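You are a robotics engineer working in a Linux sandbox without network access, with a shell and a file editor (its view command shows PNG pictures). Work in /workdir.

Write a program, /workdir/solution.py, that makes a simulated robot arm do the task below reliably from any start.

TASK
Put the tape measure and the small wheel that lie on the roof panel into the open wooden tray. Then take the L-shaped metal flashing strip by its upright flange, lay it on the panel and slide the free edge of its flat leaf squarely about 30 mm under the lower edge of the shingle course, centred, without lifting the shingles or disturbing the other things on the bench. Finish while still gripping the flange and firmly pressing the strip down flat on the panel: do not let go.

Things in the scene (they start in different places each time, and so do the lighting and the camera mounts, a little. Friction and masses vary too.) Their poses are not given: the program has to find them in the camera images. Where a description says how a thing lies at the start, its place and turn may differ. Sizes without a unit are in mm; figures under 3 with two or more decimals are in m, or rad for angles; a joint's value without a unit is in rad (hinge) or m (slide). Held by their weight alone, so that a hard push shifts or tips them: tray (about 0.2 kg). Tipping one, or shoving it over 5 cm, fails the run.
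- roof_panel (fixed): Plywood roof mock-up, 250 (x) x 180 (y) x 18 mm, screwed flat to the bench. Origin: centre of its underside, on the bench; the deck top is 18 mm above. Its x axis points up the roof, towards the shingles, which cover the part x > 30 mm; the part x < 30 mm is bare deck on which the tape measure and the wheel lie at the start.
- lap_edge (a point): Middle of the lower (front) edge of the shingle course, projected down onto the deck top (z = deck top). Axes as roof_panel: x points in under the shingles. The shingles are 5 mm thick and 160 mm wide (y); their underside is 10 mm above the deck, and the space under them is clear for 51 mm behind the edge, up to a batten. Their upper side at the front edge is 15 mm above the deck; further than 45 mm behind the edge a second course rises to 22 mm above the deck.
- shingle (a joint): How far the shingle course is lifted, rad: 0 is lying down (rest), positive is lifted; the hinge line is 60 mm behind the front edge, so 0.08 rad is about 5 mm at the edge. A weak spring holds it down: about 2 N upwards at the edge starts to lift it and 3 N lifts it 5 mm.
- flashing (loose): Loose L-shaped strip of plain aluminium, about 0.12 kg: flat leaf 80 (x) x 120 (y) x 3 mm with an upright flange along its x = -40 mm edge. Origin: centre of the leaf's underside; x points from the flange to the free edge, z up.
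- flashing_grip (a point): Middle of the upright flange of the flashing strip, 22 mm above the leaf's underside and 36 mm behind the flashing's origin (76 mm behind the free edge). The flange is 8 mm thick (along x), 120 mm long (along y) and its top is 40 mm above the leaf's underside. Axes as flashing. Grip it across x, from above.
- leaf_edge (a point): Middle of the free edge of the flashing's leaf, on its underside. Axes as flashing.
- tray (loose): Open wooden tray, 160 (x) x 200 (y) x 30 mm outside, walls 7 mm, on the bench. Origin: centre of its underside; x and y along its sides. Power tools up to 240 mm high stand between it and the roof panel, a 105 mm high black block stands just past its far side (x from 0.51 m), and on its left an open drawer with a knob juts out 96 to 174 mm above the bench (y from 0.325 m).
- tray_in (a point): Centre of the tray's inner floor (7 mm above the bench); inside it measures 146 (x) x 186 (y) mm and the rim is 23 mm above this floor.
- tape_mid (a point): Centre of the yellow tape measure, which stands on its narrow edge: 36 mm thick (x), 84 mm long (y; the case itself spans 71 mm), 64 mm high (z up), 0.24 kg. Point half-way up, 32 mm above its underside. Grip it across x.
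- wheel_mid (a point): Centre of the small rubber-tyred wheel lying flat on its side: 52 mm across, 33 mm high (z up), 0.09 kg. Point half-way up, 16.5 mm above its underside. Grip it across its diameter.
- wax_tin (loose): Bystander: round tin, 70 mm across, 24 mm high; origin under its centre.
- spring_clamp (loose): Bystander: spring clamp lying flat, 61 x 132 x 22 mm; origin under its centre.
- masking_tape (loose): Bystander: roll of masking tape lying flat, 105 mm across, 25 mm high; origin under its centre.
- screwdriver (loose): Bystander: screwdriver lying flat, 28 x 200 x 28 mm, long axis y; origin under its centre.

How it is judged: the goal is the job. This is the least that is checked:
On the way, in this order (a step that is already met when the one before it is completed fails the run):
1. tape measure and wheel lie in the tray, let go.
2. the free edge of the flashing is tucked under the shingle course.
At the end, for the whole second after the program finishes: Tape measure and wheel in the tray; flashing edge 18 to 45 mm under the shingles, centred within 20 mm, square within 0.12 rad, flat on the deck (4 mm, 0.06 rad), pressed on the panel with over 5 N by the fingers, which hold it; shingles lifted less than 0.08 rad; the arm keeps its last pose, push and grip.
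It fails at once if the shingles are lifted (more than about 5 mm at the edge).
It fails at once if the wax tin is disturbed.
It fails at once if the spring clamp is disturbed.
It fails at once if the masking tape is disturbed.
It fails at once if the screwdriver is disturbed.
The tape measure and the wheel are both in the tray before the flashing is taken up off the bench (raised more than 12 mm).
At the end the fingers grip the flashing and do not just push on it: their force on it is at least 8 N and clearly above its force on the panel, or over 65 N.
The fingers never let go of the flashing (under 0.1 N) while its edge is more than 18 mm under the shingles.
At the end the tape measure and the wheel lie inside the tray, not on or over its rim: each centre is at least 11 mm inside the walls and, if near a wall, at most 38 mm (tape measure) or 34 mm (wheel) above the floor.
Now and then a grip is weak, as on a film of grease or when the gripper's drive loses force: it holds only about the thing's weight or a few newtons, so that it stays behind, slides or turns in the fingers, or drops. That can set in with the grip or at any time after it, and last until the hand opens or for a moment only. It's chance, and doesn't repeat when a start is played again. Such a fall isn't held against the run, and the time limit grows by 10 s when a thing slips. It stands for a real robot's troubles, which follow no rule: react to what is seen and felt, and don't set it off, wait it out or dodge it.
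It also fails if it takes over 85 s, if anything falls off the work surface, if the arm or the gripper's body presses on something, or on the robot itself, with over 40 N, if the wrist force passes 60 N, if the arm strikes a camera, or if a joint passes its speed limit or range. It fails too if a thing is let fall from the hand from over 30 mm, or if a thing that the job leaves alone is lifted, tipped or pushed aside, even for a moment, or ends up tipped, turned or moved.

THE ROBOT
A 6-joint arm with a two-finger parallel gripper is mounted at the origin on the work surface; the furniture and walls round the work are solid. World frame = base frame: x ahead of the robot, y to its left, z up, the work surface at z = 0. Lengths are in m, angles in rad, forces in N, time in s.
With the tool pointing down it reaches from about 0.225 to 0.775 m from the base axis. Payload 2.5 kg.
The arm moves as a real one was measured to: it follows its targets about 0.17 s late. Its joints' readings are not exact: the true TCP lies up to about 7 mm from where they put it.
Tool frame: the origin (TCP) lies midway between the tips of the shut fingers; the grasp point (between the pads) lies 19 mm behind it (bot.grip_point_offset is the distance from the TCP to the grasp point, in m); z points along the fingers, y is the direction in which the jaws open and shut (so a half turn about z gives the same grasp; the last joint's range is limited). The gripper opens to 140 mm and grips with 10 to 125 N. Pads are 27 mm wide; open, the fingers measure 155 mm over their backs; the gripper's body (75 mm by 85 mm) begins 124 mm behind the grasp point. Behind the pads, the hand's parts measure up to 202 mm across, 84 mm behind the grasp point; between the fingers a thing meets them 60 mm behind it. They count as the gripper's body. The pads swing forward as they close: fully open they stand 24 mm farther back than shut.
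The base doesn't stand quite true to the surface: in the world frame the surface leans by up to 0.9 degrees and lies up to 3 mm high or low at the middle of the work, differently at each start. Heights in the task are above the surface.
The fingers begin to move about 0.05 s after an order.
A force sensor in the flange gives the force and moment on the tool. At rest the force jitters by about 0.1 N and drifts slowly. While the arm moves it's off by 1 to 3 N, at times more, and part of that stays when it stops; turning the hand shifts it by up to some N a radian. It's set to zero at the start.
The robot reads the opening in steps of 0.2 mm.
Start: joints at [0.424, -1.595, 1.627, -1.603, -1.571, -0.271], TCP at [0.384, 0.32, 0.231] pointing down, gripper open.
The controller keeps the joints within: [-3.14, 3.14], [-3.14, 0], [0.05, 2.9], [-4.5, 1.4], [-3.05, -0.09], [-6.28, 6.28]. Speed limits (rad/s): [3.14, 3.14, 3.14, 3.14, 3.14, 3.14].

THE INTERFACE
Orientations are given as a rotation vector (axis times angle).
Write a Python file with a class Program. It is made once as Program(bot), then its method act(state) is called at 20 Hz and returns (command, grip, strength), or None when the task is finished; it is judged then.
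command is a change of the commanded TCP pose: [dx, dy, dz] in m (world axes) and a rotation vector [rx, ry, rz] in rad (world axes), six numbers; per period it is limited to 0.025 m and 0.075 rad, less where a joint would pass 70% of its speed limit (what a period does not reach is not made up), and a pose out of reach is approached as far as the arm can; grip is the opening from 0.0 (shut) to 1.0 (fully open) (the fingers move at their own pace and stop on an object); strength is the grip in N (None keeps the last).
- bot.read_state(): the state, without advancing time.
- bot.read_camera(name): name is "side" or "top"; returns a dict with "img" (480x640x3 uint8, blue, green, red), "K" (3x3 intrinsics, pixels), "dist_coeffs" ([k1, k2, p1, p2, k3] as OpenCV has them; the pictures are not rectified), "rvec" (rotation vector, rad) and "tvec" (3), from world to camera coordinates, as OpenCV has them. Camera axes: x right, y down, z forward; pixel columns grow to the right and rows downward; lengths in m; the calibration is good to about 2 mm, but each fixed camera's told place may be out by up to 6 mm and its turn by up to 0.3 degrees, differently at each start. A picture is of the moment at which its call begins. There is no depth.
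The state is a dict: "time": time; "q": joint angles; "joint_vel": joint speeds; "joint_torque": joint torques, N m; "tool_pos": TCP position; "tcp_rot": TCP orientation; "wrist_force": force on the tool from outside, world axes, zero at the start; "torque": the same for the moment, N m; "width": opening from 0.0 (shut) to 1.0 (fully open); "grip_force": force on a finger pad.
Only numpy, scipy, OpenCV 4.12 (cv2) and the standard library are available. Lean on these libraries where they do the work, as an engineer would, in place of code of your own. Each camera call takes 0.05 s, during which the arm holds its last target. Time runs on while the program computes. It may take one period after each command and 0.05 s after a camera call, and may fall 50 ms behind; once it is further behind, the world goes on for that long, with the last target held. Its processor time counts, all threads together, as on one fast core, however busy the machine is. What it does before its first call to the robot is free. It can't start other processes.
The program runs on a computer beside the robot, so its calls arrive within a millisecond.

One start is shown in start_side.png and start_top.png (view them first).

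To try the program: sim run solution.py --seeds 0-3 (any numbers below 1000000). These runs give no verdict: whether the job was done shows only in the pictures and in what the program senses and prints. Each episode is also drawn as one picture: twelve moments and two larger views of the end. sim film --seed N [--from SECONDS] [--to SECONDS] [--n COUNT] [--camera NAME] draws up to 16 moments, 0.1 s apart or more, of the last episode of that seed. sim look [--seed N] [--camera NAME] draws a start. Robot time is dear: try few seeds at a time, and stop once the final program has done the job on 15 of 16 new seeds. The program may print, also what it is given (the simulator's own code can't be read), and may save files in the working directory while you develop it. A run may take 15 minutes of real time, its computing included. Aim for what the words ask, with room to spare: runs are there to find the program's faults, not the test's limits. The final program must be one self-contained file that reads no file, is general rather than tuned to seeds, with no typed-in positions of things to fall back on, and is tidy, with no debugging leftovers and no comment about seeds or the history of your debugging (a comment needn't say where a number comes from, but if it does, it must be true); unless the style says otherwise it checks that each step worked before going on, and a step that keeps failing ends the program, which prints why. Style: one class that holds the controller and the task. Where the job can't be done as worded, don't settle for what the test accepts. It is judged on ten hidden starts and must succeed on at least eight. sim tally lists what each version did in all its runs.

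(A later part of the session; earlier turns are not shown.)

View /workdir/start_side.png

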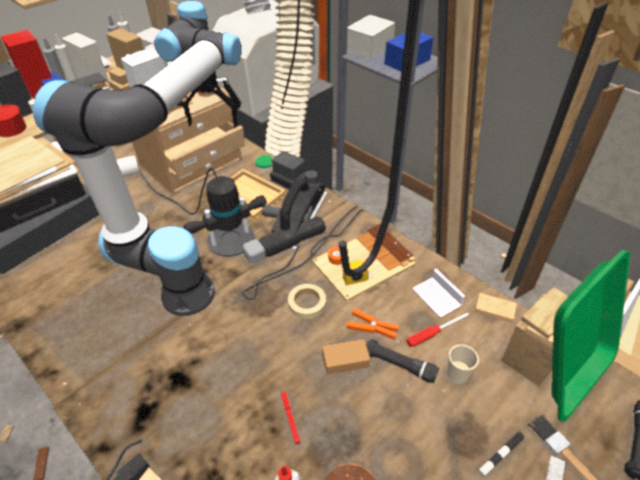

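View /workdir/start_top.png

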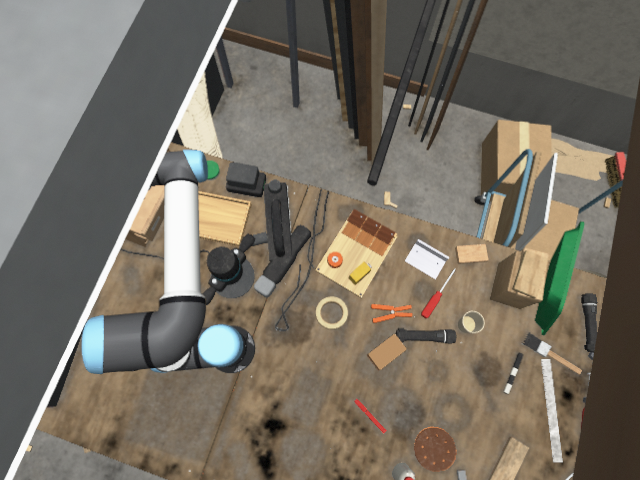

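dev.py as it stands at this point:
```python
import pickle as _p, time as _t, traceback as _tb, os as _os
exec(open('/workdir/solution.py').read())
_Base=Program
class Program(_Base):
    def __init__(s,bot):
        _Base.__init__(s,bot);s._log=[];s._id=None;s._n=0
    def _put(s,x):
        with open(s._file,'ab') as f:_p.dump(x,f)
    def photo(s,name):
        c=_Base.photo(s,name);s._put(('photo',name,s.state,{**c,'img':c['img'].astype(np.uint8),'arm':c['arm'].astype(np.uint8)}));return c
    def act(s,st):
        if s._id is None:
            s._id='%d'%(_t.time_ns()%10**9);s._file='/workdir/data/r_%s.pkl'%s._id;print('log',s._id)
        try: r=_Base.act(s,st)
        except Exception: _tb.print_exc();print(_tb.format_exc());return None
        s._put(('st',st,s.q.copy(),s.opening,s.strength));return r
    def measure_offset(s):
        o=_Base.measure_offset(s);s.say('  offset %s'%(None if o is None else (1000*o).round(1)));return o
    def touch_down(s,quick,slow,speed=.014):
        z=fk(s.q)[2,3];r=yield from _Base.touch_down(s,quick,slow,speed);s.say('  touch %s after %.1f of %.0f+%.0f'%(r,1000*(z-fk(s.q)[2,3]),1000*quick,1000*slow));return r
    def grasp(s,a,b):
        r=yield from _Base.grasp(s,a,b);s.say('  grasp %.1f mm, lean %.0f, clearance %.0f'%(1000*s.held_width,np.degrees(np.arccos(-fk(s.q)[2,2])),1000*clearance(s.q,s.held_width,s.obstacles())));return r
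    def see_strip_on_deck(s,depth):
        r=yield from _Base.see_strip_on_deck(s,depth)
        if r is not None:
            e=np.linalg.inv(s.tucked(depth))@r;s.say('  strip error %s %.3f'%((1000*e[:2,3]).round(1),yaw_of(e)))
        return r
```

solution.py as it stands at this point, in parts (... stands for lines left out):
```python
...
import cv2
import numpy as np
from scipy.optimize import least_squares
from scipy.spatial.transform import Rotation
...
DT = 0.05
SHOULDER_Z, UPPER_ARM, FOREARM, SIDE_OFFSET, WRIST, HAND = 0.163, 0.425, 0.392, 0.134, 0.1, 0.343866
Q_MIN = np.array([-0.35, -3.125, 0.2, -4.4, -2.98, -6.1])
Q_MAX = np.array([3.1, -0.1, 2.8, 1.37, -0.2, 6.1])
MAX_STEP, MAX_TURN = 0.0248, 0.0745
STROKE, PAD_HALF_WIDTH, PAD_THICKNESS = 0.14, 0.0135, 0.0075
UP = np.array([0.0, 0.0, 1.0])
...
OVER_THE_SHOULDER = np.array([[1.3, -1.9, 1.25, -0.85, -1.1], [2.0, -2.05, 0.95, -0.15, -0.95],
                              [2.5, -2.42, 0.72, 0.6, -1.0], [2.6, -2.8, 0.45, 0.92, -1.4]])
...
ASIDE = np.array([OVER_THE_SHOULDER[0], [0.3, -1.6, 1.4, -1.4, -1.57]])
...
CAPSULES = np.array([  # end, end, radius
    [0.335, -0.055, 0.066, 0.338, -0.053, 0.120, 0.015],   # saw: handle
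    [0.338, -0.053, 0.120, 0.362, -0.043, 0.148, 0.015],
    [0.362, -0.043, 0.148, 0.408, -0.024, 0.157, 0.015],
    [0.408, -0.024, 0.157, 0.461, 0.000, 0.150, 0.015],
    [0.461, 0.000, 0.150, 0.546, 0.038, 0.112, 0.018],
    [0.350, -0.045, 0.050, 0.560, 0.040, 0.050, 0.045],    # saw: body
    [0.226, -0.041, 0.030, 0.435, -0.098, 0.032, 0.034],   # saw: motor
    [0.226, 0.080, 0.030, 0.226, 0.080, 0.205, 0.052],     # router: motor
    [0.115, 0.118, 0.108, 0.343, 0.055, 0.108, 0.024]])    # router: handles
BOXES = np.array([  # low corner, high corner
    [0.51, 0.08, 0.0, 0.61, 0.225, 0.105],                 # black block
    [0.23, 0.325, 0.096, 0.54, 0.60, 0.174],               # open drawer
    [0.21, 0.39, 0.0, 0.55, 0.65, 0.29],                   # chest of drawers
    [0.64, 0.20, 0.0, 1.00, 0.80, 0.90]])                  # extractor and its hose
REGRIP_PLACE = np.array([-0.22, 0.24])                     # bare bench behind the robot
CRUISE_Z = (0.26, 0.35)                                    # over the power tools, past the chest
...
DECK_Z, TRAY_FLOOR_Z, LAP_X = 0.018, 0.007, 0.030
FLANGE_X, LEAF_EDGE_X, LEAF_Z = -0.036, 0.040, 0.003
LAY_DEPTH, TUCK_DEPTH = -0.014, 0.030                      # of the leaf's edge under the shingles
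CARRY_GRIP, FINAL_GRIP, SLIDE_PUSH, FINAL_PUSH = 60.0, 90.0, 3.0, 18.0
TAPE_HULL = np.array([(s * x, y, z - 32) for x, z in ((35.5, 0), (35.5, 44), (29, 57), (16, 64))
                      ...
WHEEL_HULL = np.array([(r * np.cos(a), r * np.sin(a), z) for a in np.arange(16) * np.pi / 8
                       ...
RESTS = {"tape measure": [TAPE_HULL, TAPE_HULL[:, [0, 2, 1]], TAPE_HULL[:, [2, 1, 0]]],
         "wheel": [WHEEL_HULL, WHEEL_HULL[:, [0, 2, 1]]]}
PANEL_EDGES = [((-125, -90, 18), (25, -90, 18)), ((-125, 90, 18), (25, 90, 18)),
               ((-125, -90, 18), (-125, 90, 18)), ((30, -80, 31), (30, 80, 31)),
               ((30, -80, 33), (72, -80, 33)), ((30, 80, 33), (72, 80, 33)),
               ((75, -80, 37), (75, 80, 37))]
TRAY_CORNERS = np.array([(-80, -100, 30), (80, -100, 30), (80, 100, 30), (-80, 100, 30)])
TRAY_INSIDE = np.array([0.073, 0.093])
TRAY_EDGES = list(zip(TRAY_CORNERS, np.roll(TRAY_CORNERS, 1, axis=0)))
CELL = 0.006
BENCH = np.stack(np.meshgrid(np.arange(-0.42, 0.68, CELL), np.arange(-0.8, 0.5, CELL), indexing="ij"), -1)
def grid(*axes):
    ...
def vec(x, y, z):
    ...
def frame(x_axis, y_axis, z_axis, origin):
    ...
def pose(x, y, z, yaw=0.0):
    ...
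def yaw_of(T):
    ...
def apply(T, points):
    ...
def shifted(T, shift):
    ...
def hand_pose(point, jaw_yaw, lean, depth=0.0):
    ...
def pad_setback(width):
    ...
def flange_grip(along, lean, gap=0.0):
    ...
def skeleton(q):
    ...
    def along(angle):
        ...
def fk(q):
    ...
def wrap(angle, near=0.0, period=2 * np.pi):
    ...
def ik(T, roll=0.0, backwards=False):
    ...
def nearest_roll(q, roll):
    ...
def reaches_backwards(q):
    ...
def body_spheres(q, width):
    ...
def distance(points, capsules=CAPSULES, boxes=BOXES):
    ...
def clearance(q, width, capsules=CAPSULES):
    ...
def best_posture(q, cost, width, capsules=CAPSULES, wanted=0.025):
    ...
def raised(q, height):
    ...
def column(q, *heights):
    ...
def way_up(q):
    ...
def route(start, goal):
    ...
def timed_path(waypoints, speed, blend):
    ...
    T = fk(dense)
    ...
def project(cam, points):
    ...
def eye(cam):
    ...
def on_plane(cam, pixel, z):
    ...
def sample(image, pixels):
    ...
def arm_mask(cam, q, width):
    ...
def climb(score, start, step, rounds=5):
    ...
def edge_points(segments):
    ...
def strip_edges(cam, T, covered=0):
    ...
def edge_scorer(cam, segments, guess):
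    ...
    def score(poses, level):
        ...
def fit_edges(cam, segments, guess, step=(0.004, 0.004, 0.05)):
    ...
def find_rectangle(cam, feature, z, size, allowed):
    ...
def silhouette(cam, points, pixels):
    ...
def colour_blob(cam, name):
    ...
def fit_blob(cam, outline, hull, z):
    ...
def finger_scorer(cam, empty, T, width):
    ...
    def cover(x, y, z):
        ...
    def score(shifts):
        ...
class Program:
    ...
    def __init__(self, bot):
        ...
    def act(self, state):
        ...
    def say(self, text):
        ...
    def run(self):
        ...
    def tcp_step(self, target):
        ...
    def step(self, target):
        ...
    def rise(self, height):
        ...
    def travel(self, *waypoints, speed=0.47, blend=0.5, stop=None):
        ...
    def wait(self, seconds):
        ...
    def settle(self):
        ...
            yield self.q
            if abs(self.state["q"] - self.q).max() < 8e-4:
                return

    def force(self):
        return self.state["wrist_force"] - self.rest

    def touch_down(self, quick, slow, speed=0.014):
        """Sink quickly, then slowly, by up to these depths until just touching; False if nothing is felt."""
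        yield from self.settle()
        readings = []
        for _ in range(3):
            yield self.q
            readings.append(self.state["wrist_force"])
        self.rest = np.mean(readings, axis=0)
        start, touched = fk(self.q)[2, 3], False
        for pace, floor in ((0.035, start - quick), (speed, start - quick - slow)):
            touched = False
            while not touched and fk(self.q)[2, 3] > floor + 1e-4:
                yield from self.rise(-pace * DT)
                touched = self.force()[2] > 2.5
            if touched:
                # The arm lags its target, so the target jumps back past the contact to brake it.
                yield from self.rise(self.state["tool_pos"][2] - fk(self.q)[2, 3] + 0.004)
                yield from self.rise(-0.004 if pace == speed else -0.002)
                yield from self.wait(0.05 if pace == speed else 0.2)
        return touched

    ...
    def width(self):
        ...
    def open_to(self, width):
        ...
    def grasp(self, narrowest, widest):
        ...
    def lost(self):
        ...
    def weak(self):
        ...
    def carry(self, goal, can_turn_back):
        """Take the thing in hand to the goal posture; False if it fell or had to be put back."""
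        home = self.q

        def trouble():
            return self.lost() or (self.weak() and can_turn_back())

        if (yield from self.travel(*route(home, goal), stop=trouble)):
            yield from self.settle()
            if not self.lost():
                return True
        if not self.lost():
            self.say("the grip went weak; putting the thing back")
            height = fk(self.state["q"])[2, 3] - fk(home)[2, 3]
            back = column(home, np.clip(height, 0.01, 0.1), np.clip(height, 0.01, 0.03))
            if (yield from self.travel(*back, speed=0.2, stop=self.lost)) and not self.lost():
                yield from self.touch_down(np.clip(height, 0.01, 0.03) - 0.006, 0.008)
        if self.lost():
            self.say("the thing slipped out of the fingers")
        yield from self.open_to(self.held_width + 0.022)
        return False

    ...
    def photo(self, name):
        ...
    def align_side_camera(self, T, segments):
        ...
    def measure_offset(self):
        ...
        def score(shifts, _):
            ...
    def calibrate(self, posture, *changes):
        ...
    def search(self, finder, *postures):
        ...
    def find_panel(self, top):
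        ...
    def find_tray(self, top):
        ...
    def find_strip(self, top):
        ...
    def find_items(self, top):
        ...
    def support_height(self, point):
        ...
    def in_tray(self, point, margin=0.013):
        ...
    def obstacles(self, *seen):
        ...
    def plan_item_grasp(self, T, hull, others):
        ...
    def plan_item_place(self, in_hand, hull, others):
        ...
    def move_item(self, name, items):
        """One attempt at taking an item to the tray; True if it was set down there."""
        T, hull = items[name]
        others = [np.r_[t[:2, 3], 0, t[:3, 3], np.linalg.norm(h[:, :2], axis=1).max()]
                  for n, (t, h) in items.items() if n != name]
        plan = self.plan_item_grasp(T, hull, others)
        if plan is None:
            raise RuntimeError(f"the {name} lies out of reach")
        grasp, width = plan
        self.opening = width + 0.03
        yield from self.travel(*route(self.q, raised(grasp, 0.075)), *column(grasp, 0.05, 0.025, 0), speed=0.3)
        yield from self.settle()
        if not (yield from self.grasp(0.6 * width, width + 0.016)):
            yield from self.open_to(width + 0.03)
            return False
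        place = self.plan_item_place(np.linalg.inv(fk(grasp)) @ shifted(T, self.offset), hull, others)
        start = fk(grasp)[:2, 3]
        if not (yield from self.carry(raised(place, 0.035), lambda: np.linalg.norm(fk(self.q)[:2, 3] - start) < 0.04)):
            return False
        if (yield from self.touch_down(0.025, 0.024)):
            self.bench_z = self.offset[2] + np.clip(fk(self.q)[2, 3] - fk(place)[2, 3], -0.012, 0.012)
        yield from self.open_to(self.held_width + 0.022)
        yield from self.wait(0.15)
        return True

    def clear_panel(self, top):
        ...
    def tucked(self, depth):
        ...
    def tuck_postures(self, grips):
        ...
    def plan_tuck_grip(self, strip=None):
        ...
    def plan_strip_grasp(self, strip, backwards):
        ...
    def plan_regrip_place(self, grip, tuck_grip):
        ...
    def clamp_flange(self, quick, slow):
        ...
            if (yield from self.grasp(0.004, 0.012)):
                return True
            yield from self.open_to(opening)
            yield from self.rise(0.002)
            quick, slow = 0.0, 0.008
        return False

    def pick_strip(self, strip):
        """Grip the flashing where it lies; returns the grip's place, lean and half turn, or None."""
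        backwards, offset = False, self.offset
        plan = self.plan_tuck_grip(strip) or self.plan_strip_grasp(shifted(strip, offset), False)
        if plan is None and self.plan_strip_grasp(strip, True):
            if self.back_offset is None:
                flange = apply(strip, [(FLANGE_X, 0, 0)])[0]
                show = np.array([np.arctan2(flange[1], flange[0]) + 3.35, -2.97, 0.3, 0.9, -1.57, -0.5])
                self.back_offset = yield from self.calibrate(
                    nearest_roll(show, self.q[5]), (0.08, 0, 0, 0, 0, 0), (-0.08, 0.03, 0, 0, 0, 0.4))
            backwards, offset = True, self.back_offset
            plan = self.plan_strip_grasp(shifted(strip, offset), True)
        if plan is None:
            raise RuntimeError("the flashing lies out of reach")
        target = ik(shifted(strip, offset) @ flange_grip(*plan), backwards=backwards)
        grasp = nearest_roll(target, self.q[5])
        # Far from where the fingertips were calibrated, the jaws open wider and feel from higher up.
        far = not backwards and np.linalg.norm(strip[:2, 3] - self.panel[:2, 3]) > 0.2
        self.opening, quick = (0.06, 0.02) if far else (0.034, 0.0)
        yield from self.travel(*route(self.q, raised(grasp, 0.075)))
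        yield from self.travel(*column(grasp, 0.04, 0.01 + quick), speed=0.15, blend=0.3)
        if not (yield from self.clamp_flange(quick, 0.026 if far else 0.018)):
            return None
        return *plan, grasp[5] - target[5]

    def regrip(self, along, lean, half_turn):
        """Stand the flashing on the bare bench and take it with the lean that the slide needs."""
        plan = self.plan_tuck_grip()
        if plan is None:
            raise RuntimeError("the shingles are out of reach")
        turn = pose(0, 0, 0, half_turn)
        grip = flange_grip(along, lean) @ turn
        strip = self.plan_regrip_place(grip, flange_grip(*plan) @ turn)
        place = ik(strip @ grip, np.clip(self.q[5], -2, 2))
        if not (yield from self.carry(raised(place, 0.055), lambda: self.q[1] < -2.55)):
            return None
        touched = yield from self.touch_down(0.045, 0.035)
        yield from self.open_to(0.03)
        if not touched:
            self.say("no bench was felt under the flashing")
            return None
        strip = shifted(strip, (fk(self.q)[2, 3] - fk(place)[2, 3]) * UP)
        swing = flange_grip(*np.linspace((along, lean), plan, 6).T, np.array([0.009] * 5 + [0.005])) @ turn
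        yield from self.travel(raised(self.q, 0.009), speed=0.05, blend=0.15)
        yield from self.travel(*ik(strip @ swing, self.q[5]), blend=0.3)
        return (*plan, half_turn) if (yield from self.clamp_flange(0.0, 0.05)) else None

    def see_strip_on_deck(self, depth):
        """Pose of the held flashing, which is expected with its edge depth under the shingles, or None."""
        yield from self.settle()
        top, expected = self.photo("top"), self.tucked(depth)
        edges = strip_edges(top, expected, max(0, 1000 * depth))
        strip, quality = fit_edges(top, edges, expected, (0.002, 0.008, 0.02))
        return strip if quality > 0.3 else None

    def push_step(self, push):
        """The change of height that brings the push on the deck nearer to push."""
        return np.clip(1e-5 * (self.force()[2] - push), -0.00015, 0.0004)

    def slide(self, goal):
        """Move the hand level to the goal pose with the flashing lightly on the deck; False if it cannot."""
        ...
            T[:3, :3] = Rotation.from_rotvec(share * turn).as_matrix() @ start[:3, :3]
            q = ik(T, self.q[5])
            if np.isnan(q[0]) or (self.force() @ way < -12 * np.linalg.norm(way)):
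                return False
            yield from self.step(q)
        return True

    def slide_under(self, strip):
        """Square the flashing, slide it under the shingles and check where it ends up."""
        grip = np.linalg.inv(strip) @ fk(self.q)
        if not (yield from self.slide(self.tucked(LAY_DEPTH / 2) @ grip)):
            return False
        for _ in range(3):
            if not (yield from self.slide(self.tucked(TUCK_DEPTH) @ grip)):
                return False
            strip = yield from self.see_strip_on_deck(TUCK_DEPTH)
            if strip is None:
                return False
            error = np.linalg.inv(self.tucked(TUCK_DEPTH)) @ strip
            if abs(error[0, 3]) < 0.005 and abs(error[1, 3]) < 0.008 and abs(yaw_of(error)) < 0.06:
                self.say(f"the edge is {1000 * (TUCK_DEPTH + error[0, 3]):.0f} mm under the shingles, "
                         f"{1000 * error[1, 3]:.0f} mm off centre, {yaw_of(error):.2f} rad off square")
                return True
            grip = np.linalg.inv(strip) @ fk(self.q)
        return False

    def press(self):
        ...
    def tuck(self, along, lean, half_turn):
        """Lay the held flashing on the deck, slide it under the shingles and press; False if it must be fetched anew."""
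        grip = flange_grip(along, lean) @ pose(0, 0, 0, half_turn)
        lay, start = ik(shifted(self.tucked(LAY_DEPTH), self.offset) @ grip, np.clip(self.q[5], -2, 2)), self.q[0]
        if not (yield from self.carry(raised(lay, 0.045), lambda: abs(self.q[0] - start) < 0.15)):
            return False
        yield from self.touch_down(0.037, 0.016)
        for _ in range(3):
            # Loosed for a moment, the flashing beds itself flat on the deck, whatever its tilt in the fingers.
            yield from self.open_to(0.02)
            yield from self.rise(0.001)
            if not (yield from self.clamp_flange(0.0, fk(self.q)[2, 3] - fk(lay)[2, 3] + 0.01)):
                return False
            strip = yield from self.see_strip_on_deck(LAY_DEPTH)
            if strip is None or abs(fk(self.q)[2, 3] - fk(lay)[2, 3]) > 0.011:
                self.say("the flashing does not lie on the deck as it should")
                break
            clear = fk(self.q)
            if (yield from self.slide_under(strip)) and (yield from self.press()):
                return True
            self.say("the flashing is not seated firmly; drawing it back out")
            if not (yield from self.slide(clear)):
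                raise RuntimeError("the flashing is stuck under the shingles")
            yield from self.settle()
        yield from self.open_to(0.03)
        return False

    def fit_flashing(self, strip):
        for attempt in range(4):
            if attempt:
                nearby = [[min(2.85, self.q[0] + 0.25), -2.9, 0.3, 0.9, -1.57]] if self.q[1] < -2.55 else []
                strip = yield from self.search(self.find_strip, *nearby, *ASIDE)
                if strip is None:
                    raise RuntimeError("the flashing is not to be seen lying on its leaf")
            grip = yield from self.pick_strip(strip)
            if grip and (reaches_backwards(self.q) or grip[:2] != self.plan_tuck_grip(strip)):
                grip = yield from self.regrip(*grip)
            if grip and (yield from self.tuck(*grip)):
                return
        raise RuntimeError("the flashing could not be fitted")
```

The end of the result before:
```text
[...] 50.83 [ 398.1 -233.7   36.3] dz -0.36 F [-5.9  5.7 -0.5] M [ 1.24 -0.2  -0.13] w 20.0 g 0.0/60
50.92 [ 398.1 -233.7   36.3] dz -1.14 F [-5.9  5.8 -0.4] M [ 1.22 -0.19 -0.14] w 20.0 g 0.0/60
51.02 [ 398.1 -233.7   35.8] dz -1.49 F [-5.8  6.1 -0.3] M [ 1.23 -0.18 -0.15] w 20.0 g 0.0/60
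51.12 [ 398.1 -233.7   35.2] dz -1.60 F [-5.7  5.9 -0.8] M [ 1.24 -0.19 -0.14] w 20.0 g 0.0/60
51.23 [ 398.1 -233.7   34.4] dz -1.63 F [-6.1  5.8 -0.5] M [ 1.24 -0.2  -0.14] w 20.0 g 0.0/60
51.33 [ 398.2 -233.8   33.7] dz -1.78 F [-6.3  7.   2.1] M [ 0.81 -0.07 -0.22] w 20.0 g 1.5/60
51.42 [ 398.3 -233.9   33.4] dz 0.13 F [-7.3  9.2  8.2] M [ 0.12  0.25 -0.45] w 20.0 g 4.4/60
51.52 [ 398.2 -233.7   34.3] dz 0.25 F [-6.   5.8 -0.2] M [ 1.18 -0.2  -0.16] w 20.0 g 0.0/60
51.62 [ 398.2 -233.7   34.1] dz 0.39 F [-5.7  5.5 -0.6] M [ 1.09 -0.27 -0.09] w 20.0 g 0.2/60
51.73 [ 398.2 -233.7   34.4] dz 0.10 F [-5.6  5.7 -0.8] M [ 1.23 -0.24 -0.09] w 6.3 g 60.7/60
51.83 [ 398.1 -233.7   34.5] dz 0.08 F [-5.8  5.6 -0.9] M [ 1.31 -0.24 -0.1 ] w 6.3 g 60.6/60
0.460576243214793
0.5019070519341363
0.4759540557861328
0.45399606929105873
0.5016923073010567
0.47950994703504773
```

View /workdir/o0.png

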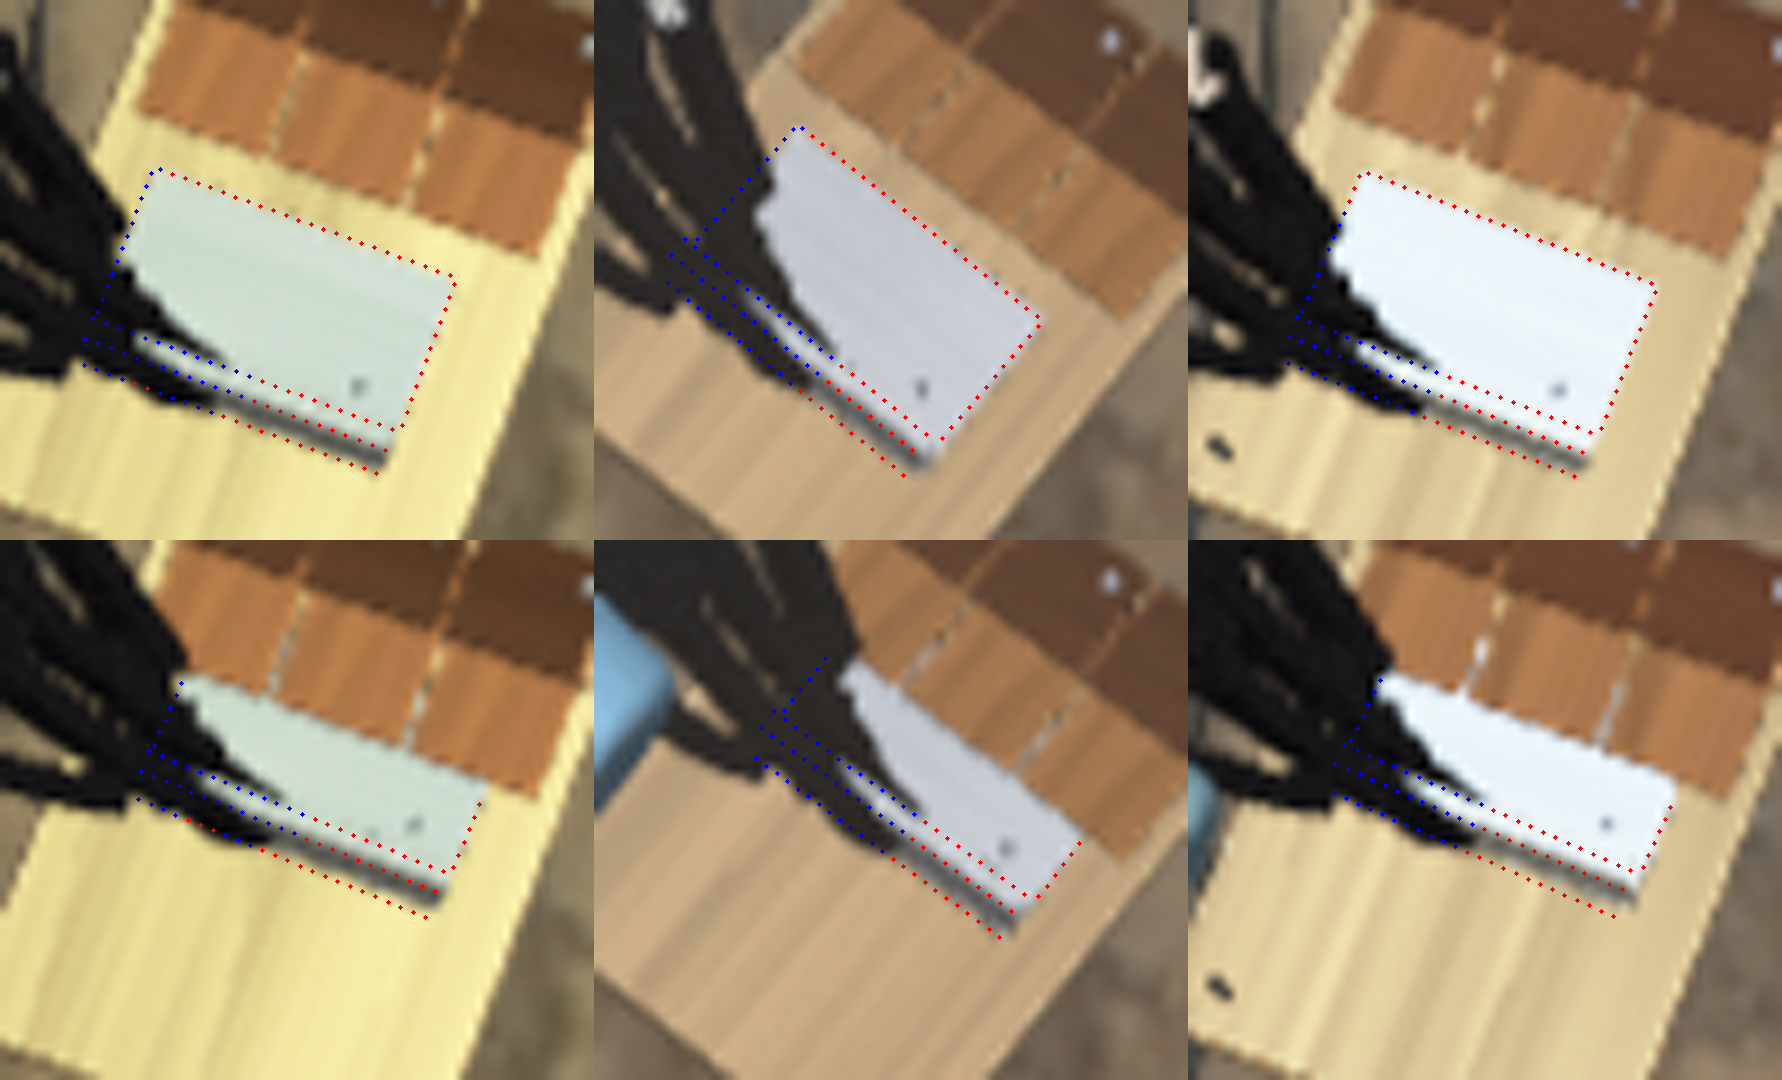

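```bash
cd /workdir; python3 - <<'E'
s=open('solution.py').read()
def rep(a,b):
    global s
    assert s.count(a)==1,(s.count(a),a);s=s.replace(a,b)
rep("((0.035, start - quick)","((0.025, start - quick)")
rep("def touch_down(self, quick, slow, speed=0.014)","def touch_down(self, quick, slow, speed=0.013)")
rep('''        if (yield from self.travel(*route(home, goal), stop=trouble)):
''','''        lifted = yield from self.travel(*column(home, 0.02, 0.045), speed=0.15, blend=0.3, stop=trouble)
        if lifted and (yield from self.travel(*route(self.q, goal), stop=trouble)):
''')
rep('''            height = fk(self.state["q"])[2, 3] - fk(home)[2, 3]
            back = column(home, np.clip(height, 0.01, 0.1), np.clip(height, 0.01, 0.03))
            if (yield from self.travel(*back, speed=0.2, stop=self.lost)) and not self.lost():
                yield from self.touch_down(np.clip(height, 0.01, 0.03) - 0.006, 0.008)
''','''            height = max(0.004, fk(self.q)[2, 3] - fk(home)[2, 3])
            low = min(height, 0.03)
            if (yield from self.travel(*column(home, min(height, 0.1), low), speed=0.2, stop=self.lost)):
                yield from self.touch_down(max(0.0, low - 0.008), min(low, 0.008))
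''')
rep("raised(place, 0.035), lambda","raised(place, 0.03), lambda")
rep("self.touch_down(0.025, 0.024)","self.touch_down(0.02, 0.026)")
rep("touched = yield from self.touch_down(0.045, 0.035)","touched = yield from self.touch_down(0.03, 0.05)")
rep("raised(lay, 0.045), lambda","raised(lay, 0.04), lambda")
rep("self.touch_down(0.037, 0.016)","self.touch_down(0.03, 0.02)")
rep("(0.06, 0.02) if far else (0.034, 0.0)","(0.06, 0.02) if far else (0.027, 0.0)")
rep('''    def pick_strip(self, strip):
        """Grip the flashing where it lies; returns the grip's place, lean and half turn, or None."""
        backwards, offset = False, self.offset
        plan = self.plan_tuck_grip(strip) or self.plan_strip_grasp(shifted(strip, offset), False)
''','''    def pick_strip(self, strip, plan):
        """Grip the flashing where it lies, as planned or else as it can be reached.

        Returns the grip's place along the flange, its lean and the hand's half turn, or None.
        """
        backwards, offset = False, self.offset
        plan = plan or self.plan_strip_grasp(shifted(strip, offset), False)
''')
rep('''            grip = yield from self.pick_strip(strip)
            if grip and (reaches_backwards(self.q) or grip[:2] != self.plan_tuck_grip(strip)):
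''','''            direct = self.plan_tuck_grip(strip)
            grip = yield from self.pick_strip(strip, direct)
            if grip and not direct:
''')
a=s.index("    def see_strip_on_deck");b=s.index("    def push_step")
s=s[:a]+'''    def strip_error(self, depth):
        """Pose of the flashing on the deck relative to tucked(depth), or None if it is not seen there."""
        yield from self.settle()
        top, expected = self.photo("top"), self.tucked(depth)
        strip, quality = fit_edges(top, strip_edges(top, expected, max(0, 1000 * depth)), expected, (0.002, 0.008, 0.02))
        return np.linalg.inv(expected) @ strip if quality > 0.33 else None

    def bed_strip(self, lay_z):
        """Loose the flashing so that it lies flat on the deck, and grip it again; returns its error or None."""
        yield from self.open_to(0.02)
        yield from self.rise(0.001)
        error = yield from self.strip_error(LAY_DEPTH)
        if error is not None:
            # The arm has little reach to spare on the right, so the grip moves left with the flashing.
            to_strip = np.clip(error[1, 3] - (fk(self.q)[:3, 3] - self.laid_at) @ self.panel[:3, 1], 0, 0.03)
            if to_strip > 0.002:
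                yield from self.travel(ik(shifted(fk(self.q), to_strip * self.panel[:3, 1]), self.q[5]), speed=0.05, blend=0.15)
        if not (yield from self.clamp_flange(0.0, fk(self.q)[2, 3] - lay_z + 0.012)):
            return None
        if abs(fk(self.q)[2, 3] - lay_z) > 0.011:
            return None
        return (yield from self.strip_error(LAY_DEPTH))

'''.replace("bed_strip(self, lay_z)","bed_strip(self, planned)").replace("self.laid_at","planned").replace("lay_z","planned[2]").replace('''grip it again; returns its error or None."""''','''grip it again near the planned TCP place.

        Returns its pose relative to tucked(LAY_DEPTH), or None if it does not lie or hold as it should.
        """''')+s[b:]
a=s.index("    def slide_under");b=s.index("    def press")
s=s[:a]+'''    def slide_under(self, error):
        """Square the flashing, slide it under the shingles and check where it ends up."""
        grip = np.linalg.inv(self.tucked(LAY_DEPTH) @ error) @ fk(self.q)
        if not (yield from self.slide(self.tucked(LAY_DEPTH / 2) @ grip)):
            return False
        for _ in range(3):
            if not (yield from self.slide(self.tucked(TUCK_DEPTH) @ grip)):
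                return False
            error = yield from self.strip_error(TUCK_DEPTH)
            if error is None or abs(yaw_of(error)) > 0.09:
                return False
            deep, aside = error[:2, 3]
            if abs(deep) < 0.005 and abs(aside) < 0.008:
                self.say(f"the edge is {1000 * (TUCK_DEPTH + deep):.0f} mm under the shingles, "
                         f"{1000 * abs(aside):.0f} mm off centre, {abs(yaw_of(error)):.2f} rad off square")
                return True
            grip = pose(-deep, -aside, 0) @ grip
        return False

'''+s[b:]
a=s.index("            # Loosed for a moment");b=s.index("            clear = fk(self.q)")
s=s[:a]+'''            error = yield from self.bed_strip(fk(lay)[:3, 3])
            if error is None:
                self.say("the flashing does not lie on the deck as it should")
                break
'''+s[b:]
rep("self.slide_under(strip)","self.slide_under(error)")
open('solution.py','w').write(s)
d=open('dev.py').read()
d=d[:d.index("    def see_strip_on_deck")].replace("speed=.014","speed=.013")+'''    def strip_error(s,depth):
        e=yield from _Base.strip_error(s,depth)
        s.say('  strip error None' if e is None else '  strip error %s %.3f'%((1000*e[:2,3]).round(1),yaw_of(e)))
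        return e
'''
open('dev.py','w').write(d)
E
sim run dev.py --seeds 20-25 | grep -v "drawn"
```

```text
seed 20: stopped at 82.13 s: the force at the wrist passed 60 N (82.13 s, 0.94 s of it while the program computed)
  peaks (forces smoothed over 0.04 s; joint_speed as a share of its limit): {'wrist_N': 60.72, 'joint_speed': 0.48}
  printed:
    log 45878054
      3.1 s    offset [ 7.  6. -0.]
      5.1 s    grasp 67.7 mm, lean 38, clearance 33
     11.5 s    touch True after 36.2 of 20+26
     16.6 s    grasp 47.0 mm, lean 63, clearance 22
     22.2 s    touch True after 34.3 of 20+26
     25.2 s  the tape measure and the wheel are in the tray
     29.6 s    offset [ 0.5 10.5  1.8]
     34.4 s    touch True after 9.3 of 0+18
     34.7 s    grasp 6.2 mm, lean 0, clearance 125
     44.2 s    touch True after 55.8 of 30+50
     47.0 s    touch True after 6.2 of 0+50
     47.4 s    grasp 6.5 mm, lean 44, clearance 287
     54.2 s    touch True after 32.3 of 30+20
     54.6 s    strip error [2.6 2.8] -0.011
     55.9 s    touch True after 2.9 of 0+21
     56.2 s    grasp 6.3 mm, lean 44, clearance 36
     56.2 s    strip error [2.4 2.8] -0.005
     58.3 s    strip error [-1.4 25.1] 0.033
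     58.8 s  the flashing is not seated firmly; drawing it back out
     61.3 s    strip error [2.4 3.3] -0.006
     62.1 s    touch True after 2.2 of 0+20
     62.4 s    grasp 6.3 mm, lean 44, clearance 36
     62.5 s    strip error [2.4 2.8] -0.005
     65.0 s    strip error [-0.6 24.8] -0.002
     65.4 s  the flashing is not seated firmly; drawing it back out
     67.9 s    strip error [2.8 3.4] -0.017
     68.7 s    touch True after 2.2 of 0+20
     69.0 s    grasp 6.3 mm, lean 44, clearance 36
     69.1 s    strip error [2.4 2.8] -0.005
     71.6 s    strip error [-0.4 24.3] -0.002
     72.0 s  the flashing is not seated firmly; drawing it back out
seed 21: ran (59.15 s, 0.75 s of it while the program computed)
  peaks (forces smoothed over 0.04 s; joint_speed as a share of its limit): {'wrist_N': 17.55, 'joint_speed': 0.46}
  printed:
    log 830316572
      3.0 s    offset [-1.8 -3.8  0.2]
      5.0 s    grasp 67.9 mm, lean 33, clearance 18
     11.2 s    touch True after 34.2 of 20+26
     16.1 s    grasp 47.7 mm, lean 53, clearance 23
     21.6 s    touch True after 32.2 of 20+26
     24.6 s  the tape measure and the wheel are in the tray
     29.0 s    offset [-6.2 -2.  -0. ]
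     33.6 s    touch True after 9.5 of 0+18
     34.0 s    grasp 6.0 mm, lean 1, clearance 133
     42.3 s    touch True after 41.6 of 30+50
     45.3 s    touch True after 7.0 of 0+50
     45.6 s    grasp 6.3 mm, lean 40, clearance 313
     52.4 s    touch True after 32.5 of 30+20
     52.8 s    strip error [0.2 6.3] 0.009
     54.2 s    touch True after 3.4 of 0+21
     54.5 s    grasp 6.2 mm, lean 40, clearance 42
     54.5 s    strip error [0.6 5.9] -0.003
     56.8 s    strip error [ 0.9 -0.1] -0.028
     56.8 s  the edge is 31 mm under the shingles, 0 mm off centre, 0.03 rad off square
     57.9 s  pressing with 17 N, gripping with 91 N
seed 22: ran (29.12 s, 0.62 s of it while the program computed)
  peaks (forces smoothed over 0.04 s; joint_speed as a share of its limit): {'wrist_N': 11.39, 'joint_speed': 0.46}
  printed:
    log 697819618
      3.1 s    offset [ 4.  3. -0.]
      5.0 s    grasp 67.5 mm, lean 42, clearance 36
      5.2 s  the grip went weak; putting the thing back
      7.0 s    touch True after 2.3 of 5+8
     17.5 s    grasp 67.2 mm, lean 42, clearance 29
     23.3 s    touch True after 34.3 of 20+26
     27.8 s    grasp 48.1 mm, lean 74, clearance 23
     27.8 s  giving up: no free place in the tray is within reach
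seed 23: ran (59.36 s, 0.91 s of it while the program computed)
  peaks (forces smoothed over 0.04 s; joint_speed as a share of its limit): {'wrist_N': 21.26, 'joint_speed': 0.53}
  printed:
    log 979618658
      3.3 s    offset [3.5 6.8 4.8]
      5.1 s    grasp 47.2 mm, lean 41, clearance 48
     10.7 s    touch True after 33.4 of 20+26
     15.6 s    grasp 67.7 mm, lean 74, clearance 54
     20.9 s    touch True after 27.7 of 20+26
     24.0 s  the tape measure and the wheel are in the tray
     28.4 s    offset [-0.5  9.5 -0.2]
     32.0 s    touch True after 6.2 of 0+18
     32.3 s    grasp 6.0 mm, lean 3, clearance 132
     42.2 s    touch True after 62.5 of 30+50
     45.3 s    touch True after 6.3 of 0+50
     45.6 s    grasp 6.7 mm, lean 51, clearance 307
     52.6 s    touch True after 35.1 of 30+20
     53.0 s    strip error [0.2 4.6] 0.001
     54.4 s    touch True after 2.9 of 0+18
     54.7 s    grasp 6.7 mm, lean 51, clearance 51
     54.7 s    strip error [0.2 4.6] -0.021
     56.9 s    strip error [ 1.1 -0.6] 0.024
     56.9 s  the edge is 31 mm under the shingles, 1 mm off centre, 0.02 rad off square
     58.1 s  pressing with 17 N, gripping with 90 N
seed 24: ran (72.36 s, 0.96 s of it while the program computed)
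  peaks (forces smoothed over 0.04 s; joint_speed as a share of its limit): {'wrist_N': 22.57, 'joint_speed': 0.5}
  printed:
    log 369578235
      3.0 s    offset [ 5.5 -9.5  7. ]
      5.0 s    grasp 46.7 mm, lean 41, clearance 28
     10.6 s    touch True after 27.1 of 20+26
     15.7 s    grasp 67.4 mm, lean 63, clearance 20
     21.7 s    touch True after 27.8 of 20+26
     24.7 s  the tape measure and the wheel are in the tray
     29.1 s    offset [ 5.2 -5.  -8.5]
     33.4 s    touch True after 6.3 of 0+18
     33.7 s    grasp 6.2 mm, lean 2, clearance 135
     43.6 s    touch True after 61.0 of 30+50
     46.6 s    touch True after 6.6 of 0+50
     46.9 s    grasp 6.3 mm, lean 44, clearance 280
     47.1 s  the grip went weak; putting the thing back
     48.5 s    touch True after 5.0 of 0+7
     57.6 s    touch True after 37.3 of 20+26
     58.0 s    grasp 6.2 mm, lean 44, clearance 280
     65.5 s    touch True after 42.2 of 30+20
     65.9 s    strip error [ -2.2 -11.1] -0.005
     66.7 s    touch True after 1.9 of 0+11
     67.0 s    grasp 6.0 mm, lean 44, clearance 32
     67.1 s    strip error [ -2.  -10.5] -0.012
     69.9 s    strip error [-0.8 -0.8] -0.030
     69.9 s  the edge is 29 mm under the shingles, 1 mm off centre, 0.03 rad off square
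     71.1 s  pressing with 17 N, gripping with 91 N
seed 25: ran (59.28 s, 0.72 s of it while the program computed)
  peaks (forces smoothed over 0.04 s; joint_speed as a share of its limit): {'wrist_N': 29.67, 'joint_speed': 0.45}
  printed:
    log 467996224
      3.0 s    offset [11.8  2.   2. ]
      4.9 s    grasp 47.0 mm, lean 42, clearance 35
     10.3 s    touch True after 32.3 of 20+26
     14.7 s    grasp 65.3 mm, lean 62, clearance 18
     20.0 s    touch True after 9.6 of 20+26
     22.9 s  the tape measure and the wheel are in the tray
     27.3 s    offset [7.5 3.  1. ]
     32.0 s    touch True after 13.3 of 0+18
     32.3 s    grasp 6.0 mm, lean 9, clearance 124
     42.0 s    touch True after 59.8 of 30+50
     45.1 s    touch True after 5.9 of 0+50
     45.4 s    grasp 6.5 mm, lean 48, clearance 279
     52.5 s    touch True after 35.6 of 30+20
     52.9 s    strip error [-2.   4.1] 0.010
     54.2 s    touch True after 2.9 of 0+17
     54.5 s    grasp 6.5 mm, lean 48, clearance 35
     54.6 s    strip error [-1.6  3.7] -0.003
     56.8 s    strip error [-1.7  1. ] 0.002
     56.8 s  the edge is 28 mm under the shingles, 1 mm off centre, 0.00 rad off square
     58.0 s  pressing with 17 N, gripping with 90 N
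6 run
```

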